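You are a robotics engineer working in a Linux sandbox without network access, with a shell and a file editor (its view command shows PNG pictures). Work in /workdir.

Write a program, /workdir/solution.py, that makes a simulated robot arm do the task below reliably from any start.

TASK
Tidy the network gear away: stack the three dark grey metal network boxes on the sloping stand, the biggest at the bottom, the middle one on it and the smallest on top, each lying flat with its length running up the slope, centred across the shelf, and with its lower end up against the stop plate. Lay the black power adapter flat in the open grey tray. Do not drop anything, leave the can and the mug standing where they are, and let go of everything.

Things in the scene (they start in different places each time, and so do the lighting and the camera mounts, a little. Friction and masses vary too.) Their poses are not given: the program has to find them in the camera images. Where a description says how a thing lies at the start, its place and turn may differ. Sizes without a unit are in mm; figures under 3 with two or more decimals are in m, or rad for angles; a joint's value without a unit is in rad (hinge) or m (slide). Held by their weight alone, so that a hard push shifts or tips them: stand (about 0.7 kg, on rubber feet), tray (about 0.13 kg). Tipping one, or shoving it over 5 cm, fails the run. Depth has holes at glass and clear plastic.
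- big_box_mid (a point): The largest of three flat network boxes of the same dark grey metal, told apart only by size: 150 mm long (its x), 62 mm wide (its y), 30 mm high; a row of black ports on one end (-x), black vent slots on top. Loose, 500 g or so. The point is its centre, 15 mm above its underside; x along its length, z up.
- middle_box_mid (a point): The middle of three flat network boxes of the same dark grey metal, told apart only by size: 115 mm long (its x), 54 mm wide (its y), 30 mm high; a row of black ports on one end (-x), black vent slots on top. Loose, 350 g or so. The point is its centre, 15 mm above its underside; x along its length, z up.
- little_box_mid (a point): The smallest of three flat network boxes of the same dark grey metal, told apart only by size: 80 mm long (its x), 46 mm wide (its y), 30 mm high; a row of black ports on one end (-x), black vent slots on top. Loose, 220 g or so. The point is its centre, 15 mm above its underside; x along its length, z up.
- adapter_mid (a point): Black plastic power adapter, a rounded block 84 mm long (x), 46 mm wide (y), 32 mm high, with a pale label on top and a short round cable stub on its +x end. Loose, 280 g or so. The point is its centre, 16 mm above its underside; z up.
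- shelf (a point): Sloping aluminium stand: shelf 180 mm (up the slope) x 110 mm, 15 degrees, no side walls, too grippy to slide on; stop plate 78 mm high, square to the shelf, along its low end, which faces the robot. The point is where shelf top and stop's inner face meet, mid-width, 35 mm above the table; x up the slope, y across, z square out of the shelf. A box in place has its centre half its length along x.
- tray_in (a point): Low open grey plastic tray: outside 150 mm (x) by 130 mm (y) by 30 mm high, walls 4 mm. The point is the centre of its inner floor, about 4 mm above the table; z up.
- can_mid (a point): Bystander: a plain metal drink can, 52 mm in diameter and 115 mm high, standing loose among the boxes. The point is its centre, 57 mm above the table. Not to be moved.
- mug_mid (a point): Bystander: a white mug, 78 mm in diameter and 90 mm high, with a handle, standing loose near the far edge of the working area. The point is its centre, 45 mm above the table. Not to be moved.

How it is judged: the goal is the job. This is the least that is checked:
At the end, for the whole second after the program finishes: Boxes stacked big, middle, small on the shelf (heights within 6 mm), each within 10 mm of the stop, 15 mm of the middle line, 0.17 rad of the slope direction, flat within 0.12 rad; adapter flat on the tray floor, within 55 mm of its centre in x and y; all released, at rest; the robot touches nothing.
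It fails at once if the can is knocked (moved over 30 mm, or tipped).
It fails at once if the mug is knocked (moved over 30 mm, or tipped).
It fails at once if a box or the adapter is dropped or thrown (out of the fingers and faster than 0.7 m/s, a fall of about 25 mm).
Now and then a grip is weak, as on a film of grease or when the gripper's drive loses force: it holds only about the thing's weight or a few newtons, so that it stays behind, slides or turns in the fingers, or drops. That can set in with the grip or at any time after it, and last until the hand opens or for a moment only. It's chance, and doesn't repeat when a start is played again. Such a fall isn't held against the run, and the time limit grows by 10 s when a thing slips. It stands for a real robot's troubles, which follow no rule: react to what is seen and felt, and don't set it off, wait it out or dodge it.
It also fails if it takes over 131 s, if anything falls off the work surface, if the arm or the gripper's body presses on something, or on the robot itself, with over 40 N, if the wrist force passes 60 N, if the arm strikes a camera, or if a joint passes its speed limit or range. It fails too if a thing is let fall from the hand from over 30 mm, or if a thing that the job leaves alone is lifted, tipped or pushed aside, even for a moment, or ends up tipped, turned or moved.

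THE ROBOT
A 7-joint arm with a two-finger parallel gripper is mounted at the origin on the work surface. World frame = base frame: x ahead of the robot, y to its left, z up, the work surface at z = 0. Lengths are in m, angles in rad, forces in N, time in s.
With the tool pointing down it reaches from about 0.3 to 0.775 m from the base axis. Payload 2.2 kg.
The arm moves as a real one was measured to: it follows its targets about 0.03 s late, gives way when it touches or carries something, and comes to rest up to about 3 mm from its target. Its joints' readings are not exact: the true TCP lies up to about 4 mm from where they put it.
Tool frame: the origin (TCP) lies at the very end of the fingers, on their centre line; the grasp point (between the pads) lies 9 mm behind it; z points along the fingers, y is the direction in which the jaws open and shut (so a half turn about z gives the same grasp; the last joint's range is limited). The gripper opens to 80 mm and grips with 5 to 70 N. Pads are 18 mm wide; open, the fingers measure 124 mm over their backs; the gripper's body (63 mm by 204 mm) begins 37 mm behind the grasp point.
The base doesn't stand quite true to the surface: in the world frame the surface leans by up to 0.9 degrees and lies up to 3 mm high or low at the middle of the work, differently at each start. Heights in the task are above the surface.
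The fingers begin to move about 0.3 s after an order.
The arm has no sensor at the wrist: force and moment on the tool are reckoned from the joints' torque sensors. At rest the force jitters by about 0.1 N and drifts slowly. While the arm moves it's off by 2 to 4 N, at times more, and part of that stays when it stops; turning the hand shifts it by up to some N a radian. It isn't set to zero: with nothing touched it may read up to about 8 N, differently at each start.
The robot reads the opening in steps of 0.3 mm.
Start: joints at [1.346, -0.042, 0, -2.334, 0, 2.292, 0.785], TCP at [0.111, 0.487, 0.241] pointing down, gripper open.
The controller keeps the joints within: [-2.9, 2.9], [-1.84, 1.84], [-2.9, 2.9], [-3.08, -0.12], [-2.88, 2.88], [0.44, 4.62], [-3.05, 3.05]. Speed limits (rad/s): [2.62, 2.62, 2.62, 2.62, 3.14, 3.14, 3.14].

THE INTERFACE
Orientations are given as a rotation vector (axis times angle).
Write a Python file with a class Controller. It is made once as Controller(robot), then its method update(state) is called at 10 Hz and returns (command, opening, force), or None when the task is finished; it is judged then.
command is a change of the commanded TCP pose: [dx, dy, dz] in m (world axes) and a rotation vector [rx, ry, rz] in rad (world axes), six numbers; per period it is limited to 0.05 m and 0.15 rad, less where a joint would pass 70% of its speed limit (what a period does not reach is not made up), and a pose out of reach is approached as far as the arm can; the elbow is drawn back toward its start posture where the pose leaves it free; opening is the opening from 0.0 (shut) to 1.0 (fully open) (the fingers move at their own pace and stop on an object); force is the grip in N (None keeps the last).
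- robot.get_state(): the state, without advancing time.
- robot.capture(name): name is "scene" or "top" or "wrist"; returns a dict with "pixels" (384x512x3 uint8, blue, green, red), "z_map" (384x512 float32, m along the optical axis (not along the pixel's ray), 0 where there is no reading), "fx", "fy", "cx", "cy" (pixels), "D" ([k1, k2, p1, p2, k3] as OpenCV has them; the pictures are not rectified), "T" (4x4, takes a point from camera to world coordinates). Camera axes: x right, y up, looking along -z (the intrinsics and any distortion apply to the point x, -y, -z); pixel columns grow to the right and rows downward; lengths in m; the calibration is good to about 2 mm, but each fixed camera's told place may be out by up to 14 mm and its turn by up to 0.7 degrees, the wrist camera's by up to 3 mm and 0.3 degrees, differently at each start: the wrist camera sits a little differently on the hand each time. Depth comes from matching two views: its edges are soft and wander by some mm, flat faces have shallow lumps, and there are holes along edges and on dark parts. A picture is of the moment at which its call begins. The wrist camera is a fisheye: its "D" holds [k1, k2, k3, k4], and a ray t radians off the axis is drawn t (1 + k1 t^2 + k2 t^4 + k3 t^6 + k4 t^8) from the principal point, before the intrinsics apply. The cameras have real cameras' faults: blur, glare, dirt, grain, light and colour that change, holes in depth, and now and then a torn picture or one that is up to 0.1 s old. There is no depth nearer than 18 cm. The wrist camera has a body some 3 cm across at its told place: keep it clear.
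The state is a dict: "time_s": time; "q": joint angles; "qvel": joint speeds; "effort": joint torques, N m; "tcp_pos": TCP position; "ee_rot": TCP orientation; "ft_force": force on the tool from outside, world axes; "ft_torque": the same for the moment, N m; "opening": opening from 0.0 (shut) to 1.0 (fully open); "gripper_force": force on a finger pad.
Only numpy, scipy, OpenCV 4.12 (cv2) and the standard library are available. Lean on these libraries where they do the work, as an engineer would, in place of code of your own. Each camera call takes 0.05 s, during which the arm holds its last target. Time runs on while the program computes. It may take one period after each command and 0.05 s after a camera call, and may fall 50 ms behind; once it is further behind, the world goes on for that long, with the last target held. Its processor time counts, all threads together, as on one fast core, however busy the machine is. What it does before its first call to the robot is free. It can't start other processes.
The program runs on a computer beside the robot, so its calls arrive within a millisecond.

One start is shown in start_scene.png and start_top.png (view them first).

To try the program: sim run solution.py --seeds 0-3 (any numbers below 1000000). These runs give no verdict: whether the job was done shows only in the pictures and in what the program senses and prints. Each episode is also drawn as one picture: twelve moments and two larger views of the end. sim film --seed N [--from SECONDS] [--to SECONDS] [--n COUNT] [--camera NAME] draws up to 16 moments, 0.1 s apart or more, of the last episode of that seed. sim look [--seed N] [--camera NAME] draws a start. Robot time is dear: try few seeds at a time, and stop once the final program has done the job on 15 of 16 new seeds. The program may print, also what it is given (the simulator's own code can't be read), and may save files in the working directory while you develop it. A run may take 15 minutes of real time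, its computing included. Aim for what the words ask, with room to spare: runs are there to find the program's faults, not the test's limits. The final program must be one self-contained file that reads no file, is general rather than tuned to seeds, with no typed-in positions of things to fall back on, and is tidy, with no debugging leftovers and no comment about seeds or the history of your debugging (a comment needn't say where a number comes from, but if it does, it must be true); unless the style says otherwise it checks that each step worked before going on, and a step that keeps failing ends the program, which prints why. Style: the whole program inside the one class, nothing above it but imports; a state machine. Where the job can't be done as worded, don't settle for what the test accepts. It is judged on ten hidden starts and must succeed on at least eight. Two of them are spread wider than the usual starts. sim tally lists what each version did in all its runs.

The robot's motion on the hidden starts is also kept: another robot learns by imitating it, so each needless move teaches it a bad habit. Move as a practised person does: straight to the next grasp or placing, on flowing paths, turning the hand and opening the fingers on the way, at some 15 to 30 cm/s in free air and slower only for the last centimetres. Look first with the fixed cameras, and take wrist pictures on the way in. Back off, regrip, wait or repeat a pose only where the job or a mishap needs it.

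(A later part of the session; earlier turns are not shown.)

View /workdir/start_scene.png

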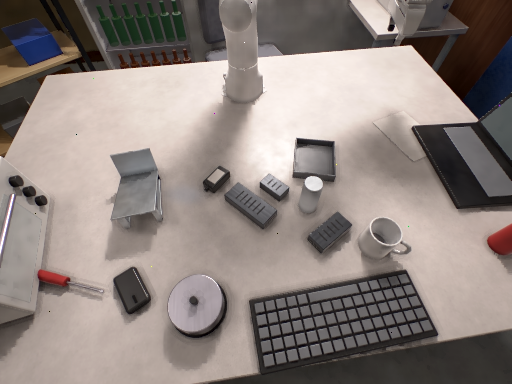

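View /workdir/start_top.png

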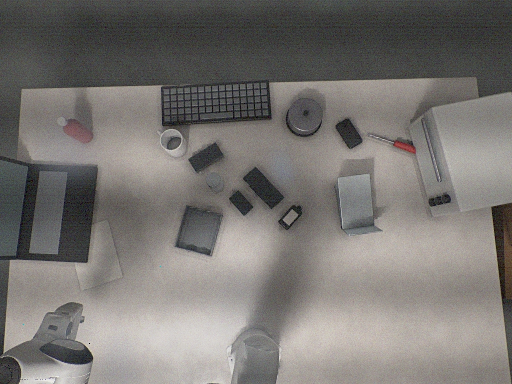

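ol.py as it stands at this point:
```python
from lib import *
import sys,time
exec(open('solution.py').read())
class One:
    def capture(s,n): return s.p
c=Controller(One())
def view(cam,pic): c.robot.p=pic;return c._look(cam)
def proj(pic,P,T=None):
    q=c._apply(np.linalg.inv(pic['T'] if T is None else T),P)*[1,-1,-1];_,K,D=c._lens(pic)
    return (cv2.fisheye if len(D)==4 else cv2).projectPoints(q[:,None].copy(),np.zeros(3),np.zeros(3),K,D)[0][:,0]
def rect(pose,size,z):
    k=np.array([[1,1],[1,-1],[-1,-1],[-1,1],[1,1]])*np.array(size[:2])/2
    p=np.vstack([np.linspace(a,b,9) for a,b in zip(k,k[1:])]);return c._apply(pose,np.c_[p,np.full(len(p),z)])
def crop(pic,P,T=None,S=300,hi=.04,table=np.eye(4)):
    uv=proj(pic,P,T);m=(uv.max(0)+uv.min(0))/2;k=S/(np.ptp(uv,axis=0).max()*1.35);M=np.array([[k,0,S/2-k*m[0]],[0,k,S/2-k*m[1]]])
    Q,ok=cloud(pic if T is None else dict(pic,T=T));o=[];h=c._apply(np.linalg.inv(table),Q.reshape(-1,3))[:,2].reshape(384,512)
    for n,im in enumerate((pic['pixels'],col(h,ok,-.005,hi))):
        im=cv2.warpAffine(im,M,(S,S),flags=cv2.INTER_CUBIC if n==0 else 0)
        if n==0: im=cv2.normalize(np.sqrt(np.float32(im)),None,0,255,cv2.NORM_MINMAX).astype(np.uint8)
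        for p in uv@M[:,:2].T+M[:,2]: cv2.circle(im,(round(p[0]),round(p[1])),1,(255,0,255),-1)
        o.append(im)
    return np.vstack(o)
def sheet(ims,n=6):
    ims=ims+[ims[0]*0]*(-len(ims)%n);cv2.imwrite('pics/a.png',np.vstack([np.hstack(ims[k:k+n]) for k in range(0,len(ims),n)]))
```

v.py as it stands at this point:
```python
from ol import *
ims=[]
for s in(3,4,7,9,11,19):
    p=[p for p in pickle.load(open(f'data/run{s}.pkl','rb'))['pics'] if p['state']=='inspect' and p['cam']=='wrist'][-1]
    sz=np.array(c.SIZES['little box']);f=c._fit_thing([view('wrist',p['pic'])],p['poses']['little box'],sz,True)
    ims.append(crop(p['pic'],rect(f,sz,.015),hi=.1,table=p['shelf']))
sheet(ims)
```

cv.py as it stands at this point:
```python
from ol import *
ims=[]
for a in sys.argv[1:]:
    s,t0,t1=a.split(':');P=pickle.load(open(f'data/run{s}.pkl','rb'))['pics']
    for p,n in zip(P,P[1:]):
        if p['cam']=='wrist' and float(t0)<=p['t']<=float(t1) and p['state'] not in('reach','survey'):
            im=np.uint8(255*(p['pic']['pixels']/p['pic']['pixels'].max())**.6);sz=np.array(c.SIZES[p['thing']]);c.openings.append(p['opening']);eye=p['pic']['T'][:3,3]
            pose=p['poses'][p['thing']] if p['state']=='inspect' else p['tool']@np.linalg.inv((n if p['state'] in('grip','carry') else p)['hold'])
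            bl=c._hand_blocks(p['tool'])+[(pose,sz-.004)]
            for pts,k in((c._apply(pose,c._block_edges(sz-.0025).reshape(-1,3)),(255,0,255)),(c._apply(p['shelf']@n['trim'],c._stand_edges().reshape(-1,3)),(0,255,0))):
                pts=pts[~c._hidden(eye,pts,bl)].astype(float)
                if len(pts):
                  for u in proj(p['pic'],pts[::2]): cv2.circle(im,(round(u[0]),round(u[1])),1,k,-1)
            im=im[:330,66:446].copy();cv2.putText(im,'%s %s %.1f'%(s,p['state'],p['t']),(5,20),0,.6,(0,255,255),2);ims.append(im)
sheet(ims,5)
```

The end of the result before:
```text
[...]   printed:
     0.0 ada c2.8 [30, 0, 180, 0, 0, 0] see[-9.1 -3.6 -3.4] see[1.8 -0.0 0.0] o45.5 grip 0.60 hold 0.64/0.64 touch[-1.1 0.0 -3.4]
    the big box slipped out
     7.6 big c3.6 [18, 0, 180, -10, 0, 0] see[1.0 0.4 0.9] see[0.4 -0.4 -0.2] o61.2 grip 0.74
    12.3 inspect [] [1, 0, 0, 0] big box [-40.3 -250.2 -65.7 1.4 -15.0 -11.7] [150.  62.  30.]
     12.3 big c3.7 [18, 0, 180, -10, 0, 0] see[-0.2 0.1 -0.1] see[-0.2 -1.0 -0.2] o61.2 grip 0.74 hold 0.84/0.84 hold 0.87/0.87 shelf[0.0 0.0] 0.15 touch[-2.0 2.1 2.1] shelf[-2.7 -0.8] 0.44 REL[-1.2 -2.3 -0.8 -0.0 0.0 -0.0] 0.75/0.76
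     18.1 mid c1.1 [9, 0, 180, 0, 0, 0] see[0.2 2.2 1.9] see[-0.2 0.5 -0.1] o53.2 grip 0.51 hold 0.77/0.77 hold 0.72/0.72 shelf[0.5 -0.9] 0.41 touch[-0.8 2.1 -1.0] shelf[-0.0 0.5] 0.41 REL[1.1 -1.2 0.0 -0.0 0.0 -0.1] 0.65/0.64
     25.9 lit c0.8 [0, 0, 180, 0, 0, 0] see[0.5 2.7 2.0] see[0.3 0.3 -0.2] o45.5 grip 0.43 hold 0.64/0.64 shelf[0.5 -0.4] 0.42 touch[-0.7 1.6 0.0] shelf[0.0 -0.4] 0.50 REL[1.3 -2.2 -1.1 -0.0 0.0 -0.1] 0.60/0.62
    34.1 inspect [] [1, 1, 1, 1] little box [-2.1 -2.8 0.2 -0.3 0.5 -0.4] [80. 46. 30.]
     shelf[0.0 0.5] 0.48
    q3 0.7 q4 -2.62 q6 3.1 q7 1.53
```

```bash
cd /workdir; cat > v.py <<'E'
from ol import *
L=pickle.load(open('data/run7.pkl','rb'))['log']
for l in L[115::7]: print('%.1f'%l['st']['time_s'],l['state'],l['st']['q'].round(2),c._tool_vector(l['tool']).round(2))
A=[];b=[]
for s in(0,1,2,3,7,19,4,5,6,10):
    L=pickle.load(open(f'data/run{s}.pkl','rb'))['log'];q0=L[0]['st']['q']
    for p,l in zip(L[1:],L[2:]):
        q=(p['st']['q']+l['st']['q'])/2;n=np.linalg.svd(c._kinematics(q)[1])[2][-1];dt=l['st']['time_s']-p['st']['time_s']
        A.append(np.r_[n*(q0-q)*.1,dt]);b.append(n@(l['st']['q']-p['st']['q']))
A=np.array(A);b=np.array(b)
for m in(A[:,7]<.101,A[:,7]>.101):
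    k=np.linalg.lstsq(A[m,:7],b[m],rcond=None)[0];print(k,b[m].std(),(b[m]-A[m,:7]@k).std())
E
python3 v.py; python3 cv.py 7:11:16.5 0:18:23 2:14:18.2
```

View /workdir/pics/a.png

```text
12.5 grip [ 0.2   0.78  0.03 -1.83  0.11  2.78  0.45] [ 0.66  0.15  0.01  0.09 -0.16  0.46]
13.2 carry [ 0.25  0.51 -0.   -2.08  0.09  2.79  0.58] [ 0.61  0.15  0.09  0.08 -0.19  0.37]
14.0 carry [ 1.01  0.26 -0.52 -2.48 -0.35  2.99  1.64] [ 0.47  0.25  0.12 -0.02 -0.34  0.01]
14.7 carry [ 1.26  0.41 -0.54 -2.33 -0.38  2.89  2.12] [ 0.43  0.36  0.1  -0.06 -0.37 -0.2 ]
15.4 lower [ 1.2   0.45 -0.48 -2.32 -0.35  2.92  2.09] [ 0.43  0.36  0.08 -0.05 -0.34 -0.19]
16.1 release [ 1.18  0.48 -0.47 -2.31 -0.35  2.94  2.1 ] [ 0.44  0.36  0.07 -0.05 -0.34 -0.2 ]
17.0 reach [ 1.15  0.3  -0.48 -2.38 -0.37  2.84  2.03] [ 0.44  0.33  0.12 -0.05 -0.32 -0.19]
17.7 reach [ 0.76 -0.   -0.47 -2.65 -0.21  2.79  1.43] [ 0.44  0.13  0.15 -0.02 -0.17 -0.16]
18.4 reach [ 0.46 -0.07 -0.59 -2.62 -0.05  2.58  0.83] [ 0.43 -0.05  0.16  0.01 -0.02 -0.13]
19.2 reach [ 0.2   0.38 -0.27 -2.55  0.47  2.89  0.4 ] [ 0.43 -0.07  0.02  0.01 -0.   -0.13]
19.9 carry [ 0.08  0.42 -0.17 -2.53  0.43  2.93  0.43] [ 0.43 -0.07  0.01  0.02 -0.   -0.13]
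20.6 carry [ 0.17  0.04 -0.31 -2.6   0.07  2.65  0.65] [ 0.44 -0.06  0.13  0.02 -0.01 -0.07]
21.3 carry [ 0.24 -0.04 -0.15 -2.64 -0.02  2.67  0.1 ] [ 0.44  0.04  0.15  0.   -0.07  0.79]
22.0 carry [ 0.34  0.01 -0.02 -2.59 -0.12  2.72 -0.48] [ 0.45  0.15  0.15 -0.01 -0.13  1.7 ]
22.8 carry [ 0.44  0.13  0.08 -2.44 -0.31  2.72 -1.03] [ 0.45  0.26  0.16 -0.02 -0.2   2.61]
23.5 carry [ 0.54  0.31  0.11 -2.24 -0.5   2.68 -1.5 ] [ 0.46  0.35  0.13 -0.03 -0.25  3.37]
24.2 abut [ 0.64  0.39  0.02 -2.23 -0.53  2.76 -1.47] [ 0.46  0.35  0.1  -0.03 -0.26  3.39]
25.1 reach [ 0.69  0.38 -0.03 -2.24 -0.49  2.77 -1.49] [ 0.45  0.35  0.1  -0.03 -0.26  3.38]
25.8 reach [ 0.51  0.04 -0.02 -2.56 -0.24  2.85 -2.06] [ 0.44  0.24  0.17  0.06 -0.27  3.56]
26.5 reach [ 0.65 -0.29 -0.52 -2.82  0.16  2.86 -3.05] [ 0.42  0.08  0.2   0.23 -0.27  3.82]
27.3 reach [ 1.75 -0.24 -1.71 -2.84 -0.    3.15 -3.05] [ 0.42  0.07  0.12  0.24 -0.27  3.84]
28.0 reach [ 2.52 -0.44 -2.55 -2.77 -0.12  3.4  -3.05] [ 0.42  0.06  0.03  0.25 -0.27  3.84]
28.7 grip [ 2.64 -0.53 -2.68 -2.74 -0.14  3.47 -3.04] [ 0.42  0.06  0.01  0.24 -0.27  3.84]
29.4 carry [ 2.11 -0.26 -2.14 -2.82 -0.29  3.25 -2.8 ] [ 0.42  0.07  0.1   0.23 -0.29  3.8 ]
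30.1 carry [ 2.9  -0.05 -2.48 -2.83  0.32  3.28 -2.7 ] [ 0.41  0.15  0.13  0.15 -0.37  3.57]
30.8 carry [ 2.9  -0.01 -2.47 -2.84  0.31  3.26 -2.64] [ 0.41  0.15  0.14  0.14 -0.38  3.54]
31.5 carry [ 2.42  0.   -2.   -2.85  0.21  3.26 -2.55] [ 0.41  0.16  0.14  0.14 -0.39  3.54]
32.2 carry [ 2.01  0.03 -1.57 -2.85  0.15  3.26 -2.44] [ 0.41  0.17  0.14  0.13 -0.4   3.51]
33.0 carry [ 2.2   0.61 -1.3  -2.56  0.53  2.99 -1.75] [ 0.41  0.32  0.17 -0.06 -0.57  3.05]
33.7 abut [ 2.06  0.74 -1.11 -2.45  0.47  3.   -1.48] [ 0.41  0.36  0.12 -0.11 -0.6   2.95]
34.4 lower [ 2.02  0.73 -1.08 -2.46  0.36  3.03 -1.38] [ 0.41  0.36  0.11 -0.11 -0.6   2.95]
35.2 withdraw [ 2.01  0.7  -1.09 -2.46  0.26  3.04 -1.31] [ 0.41  0.36  0.12 -0.1  -0.61  2.95]
35.9 withdraw [ 2.39  0.36 -1.63 -2.32  0.11  2.46 -1.45] [ 0.41  0.36  0.26 -0.1  -0.32  2.94]
[ 0.014   0.8591  0.4472  1.5141  0.1635 -1.2653  0.0635] 0.014428386129615452 0.009735553731676802
[0.0253 0.8687 0.3099 0.4174 0.6261 1.0629 0.0902] 0.01687765015750887 0.013049222068407508
```

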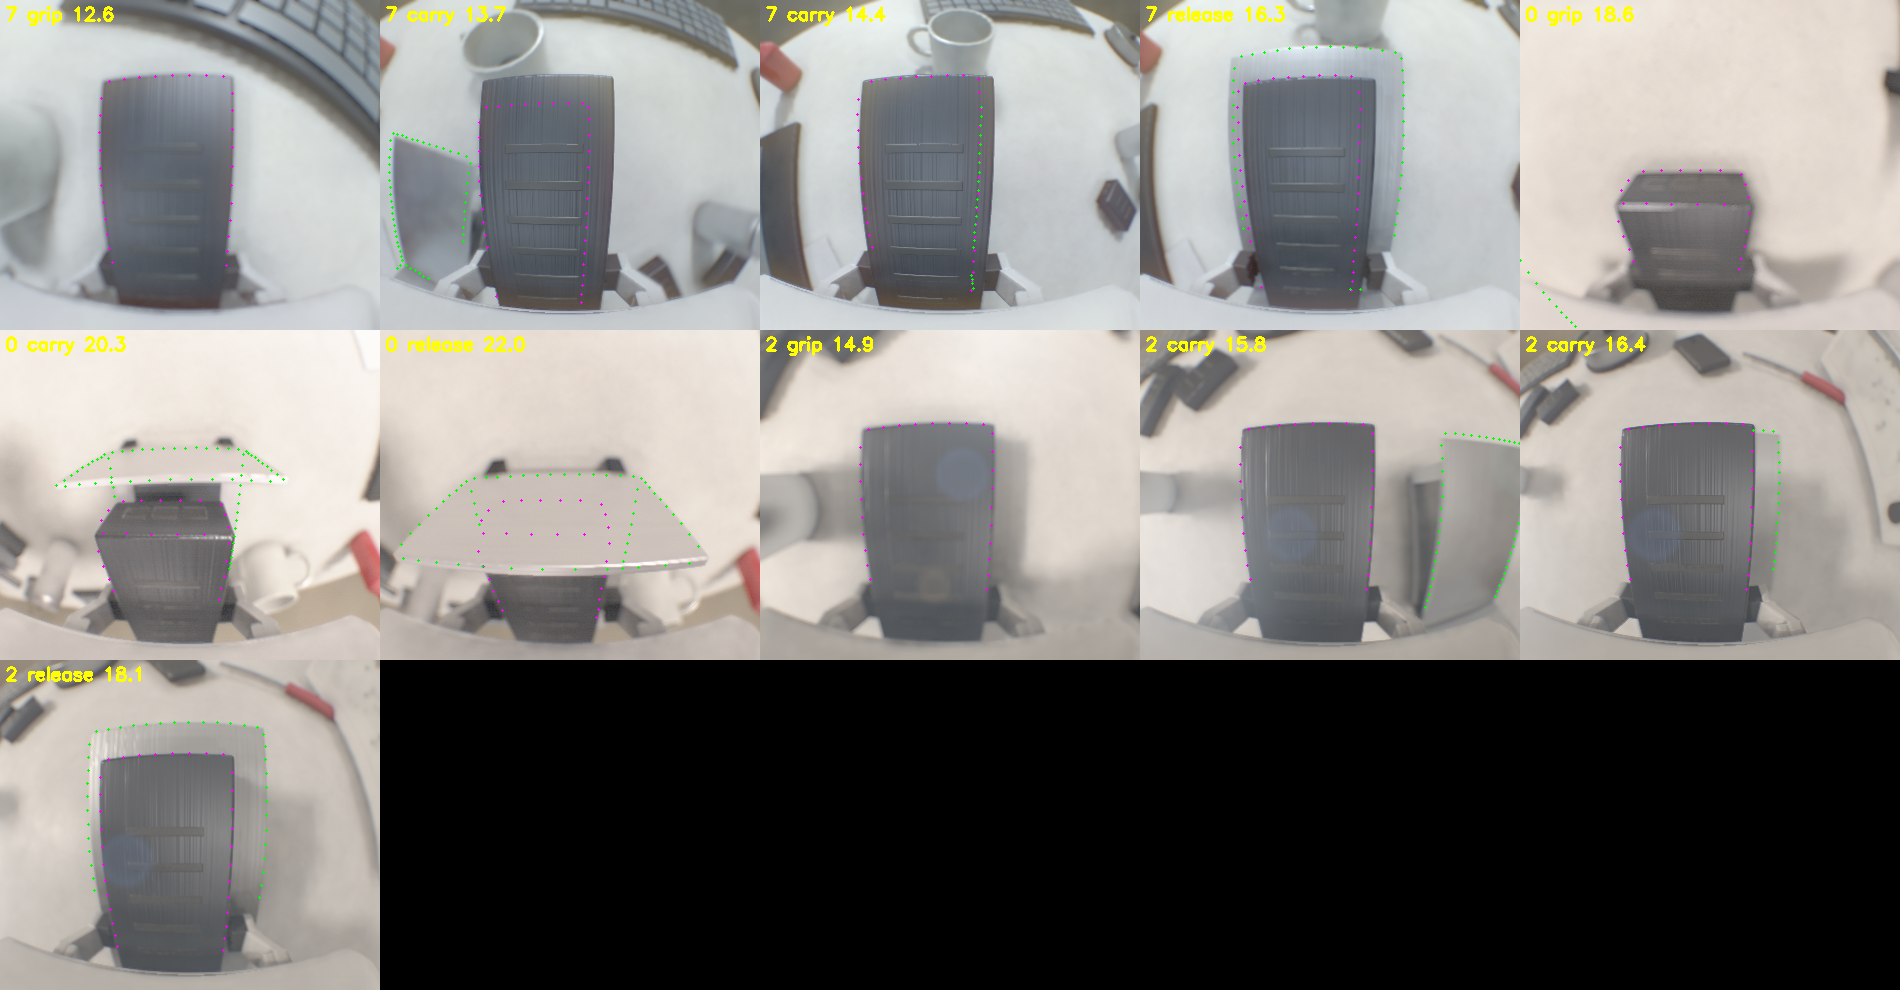

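```bash
cd /workdir; cat > v.py <<'E'
from ol import *
np.set_printoptions(precision=1);n=0
for s in(0,1,2,3,7,19,4,5,6,10,12,15):
    P=[p for p in pickle.load(open(f'data/run{s}.pkl','rb'))['pics'] if p['cam']=='wrist'];M=np.linalg.inv(P[0]['tool'])@P[0]['pic']['T']
    for p in P:
        d=c._difference(p['pic']['T']@np.linalg.inv(M),p['tool']);n+=1
        if np.linalg.norm(d)>3e-4: print(s,p['t'],p['state'],d*1e3,p['step'][:3]*1e3)
print(n)
P=[p for p in pickle.load(open(f'data/run7.pkl','rb'))['pics'] if 12<p['t']<14 and p['state']!='reach'];ims=[]
for p in P:
    c.tool=p['tool'];c.openings.append(p['opening']);c.thing=c.things['big box'];g=c._gradients(p['pic'],p['pic']['T']);pose=c.tool@np.linalg.inv(P[1]['hold'])
    print(c._match_held(g,pose))
    im=cv2.cvtColor(np.uint8(np.clip(np.linalg.norm(g.image,axis=2)*1500,0,255)),8);pts=c._apply(pose,c._block_edges(c.thing.size-.0025).reshape(-1,3));h=c._hidden(g.eye,pts,c._hand_blocks(c.tool)+[(pose,c.thing.size-.004)])
    for u in c._apply(g.projection,pts[~h]): cv2.circle(im,(round(u[0]/u[2]),round(u[1]/u[2])),0,(255,0,255),-1)
    ims.append(cv2.resize(im,None,fx=2,fy=2,interpolation=0))
sheet(ims,2)
E
python3 v.py
```

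View /workdir/pics/a.png

```text
0 10.0083 reach [ 1.9 -0.6  8.   0.   2.5 -2.2] [ -2.8   1.2 -22.1]
0 16.7667 reach [ 5.6  4.2 -2.2  4.5  2.6 39.9] [-16.3 -13.1   6. ]
3 9.8917 reach [ 0.1 -3.3  6.7 -0.7 -1.  10.7] [  0.6   4.5 -17.8]
7 10.8583 reach [ -3.5 -20.2  -3.9  -8.9   1.6  40.4] [ 5.1 27.1  4.5]
7 13.7083 carry [ 7.8 -7.8  0.2 -0.5  9.1 21.9] [-17.1  17.7   0.6]
19 10.3583 reach [-0.2 -4.3  9.1 -1.9 -0.3 -3.7] [  0.2   5.8 -22. ]
15 24.3 release [-0.   0.2 -0.1  0.2  0.2  0.1] [0. 0. 0.]
273
0.7639944
0.282706
```

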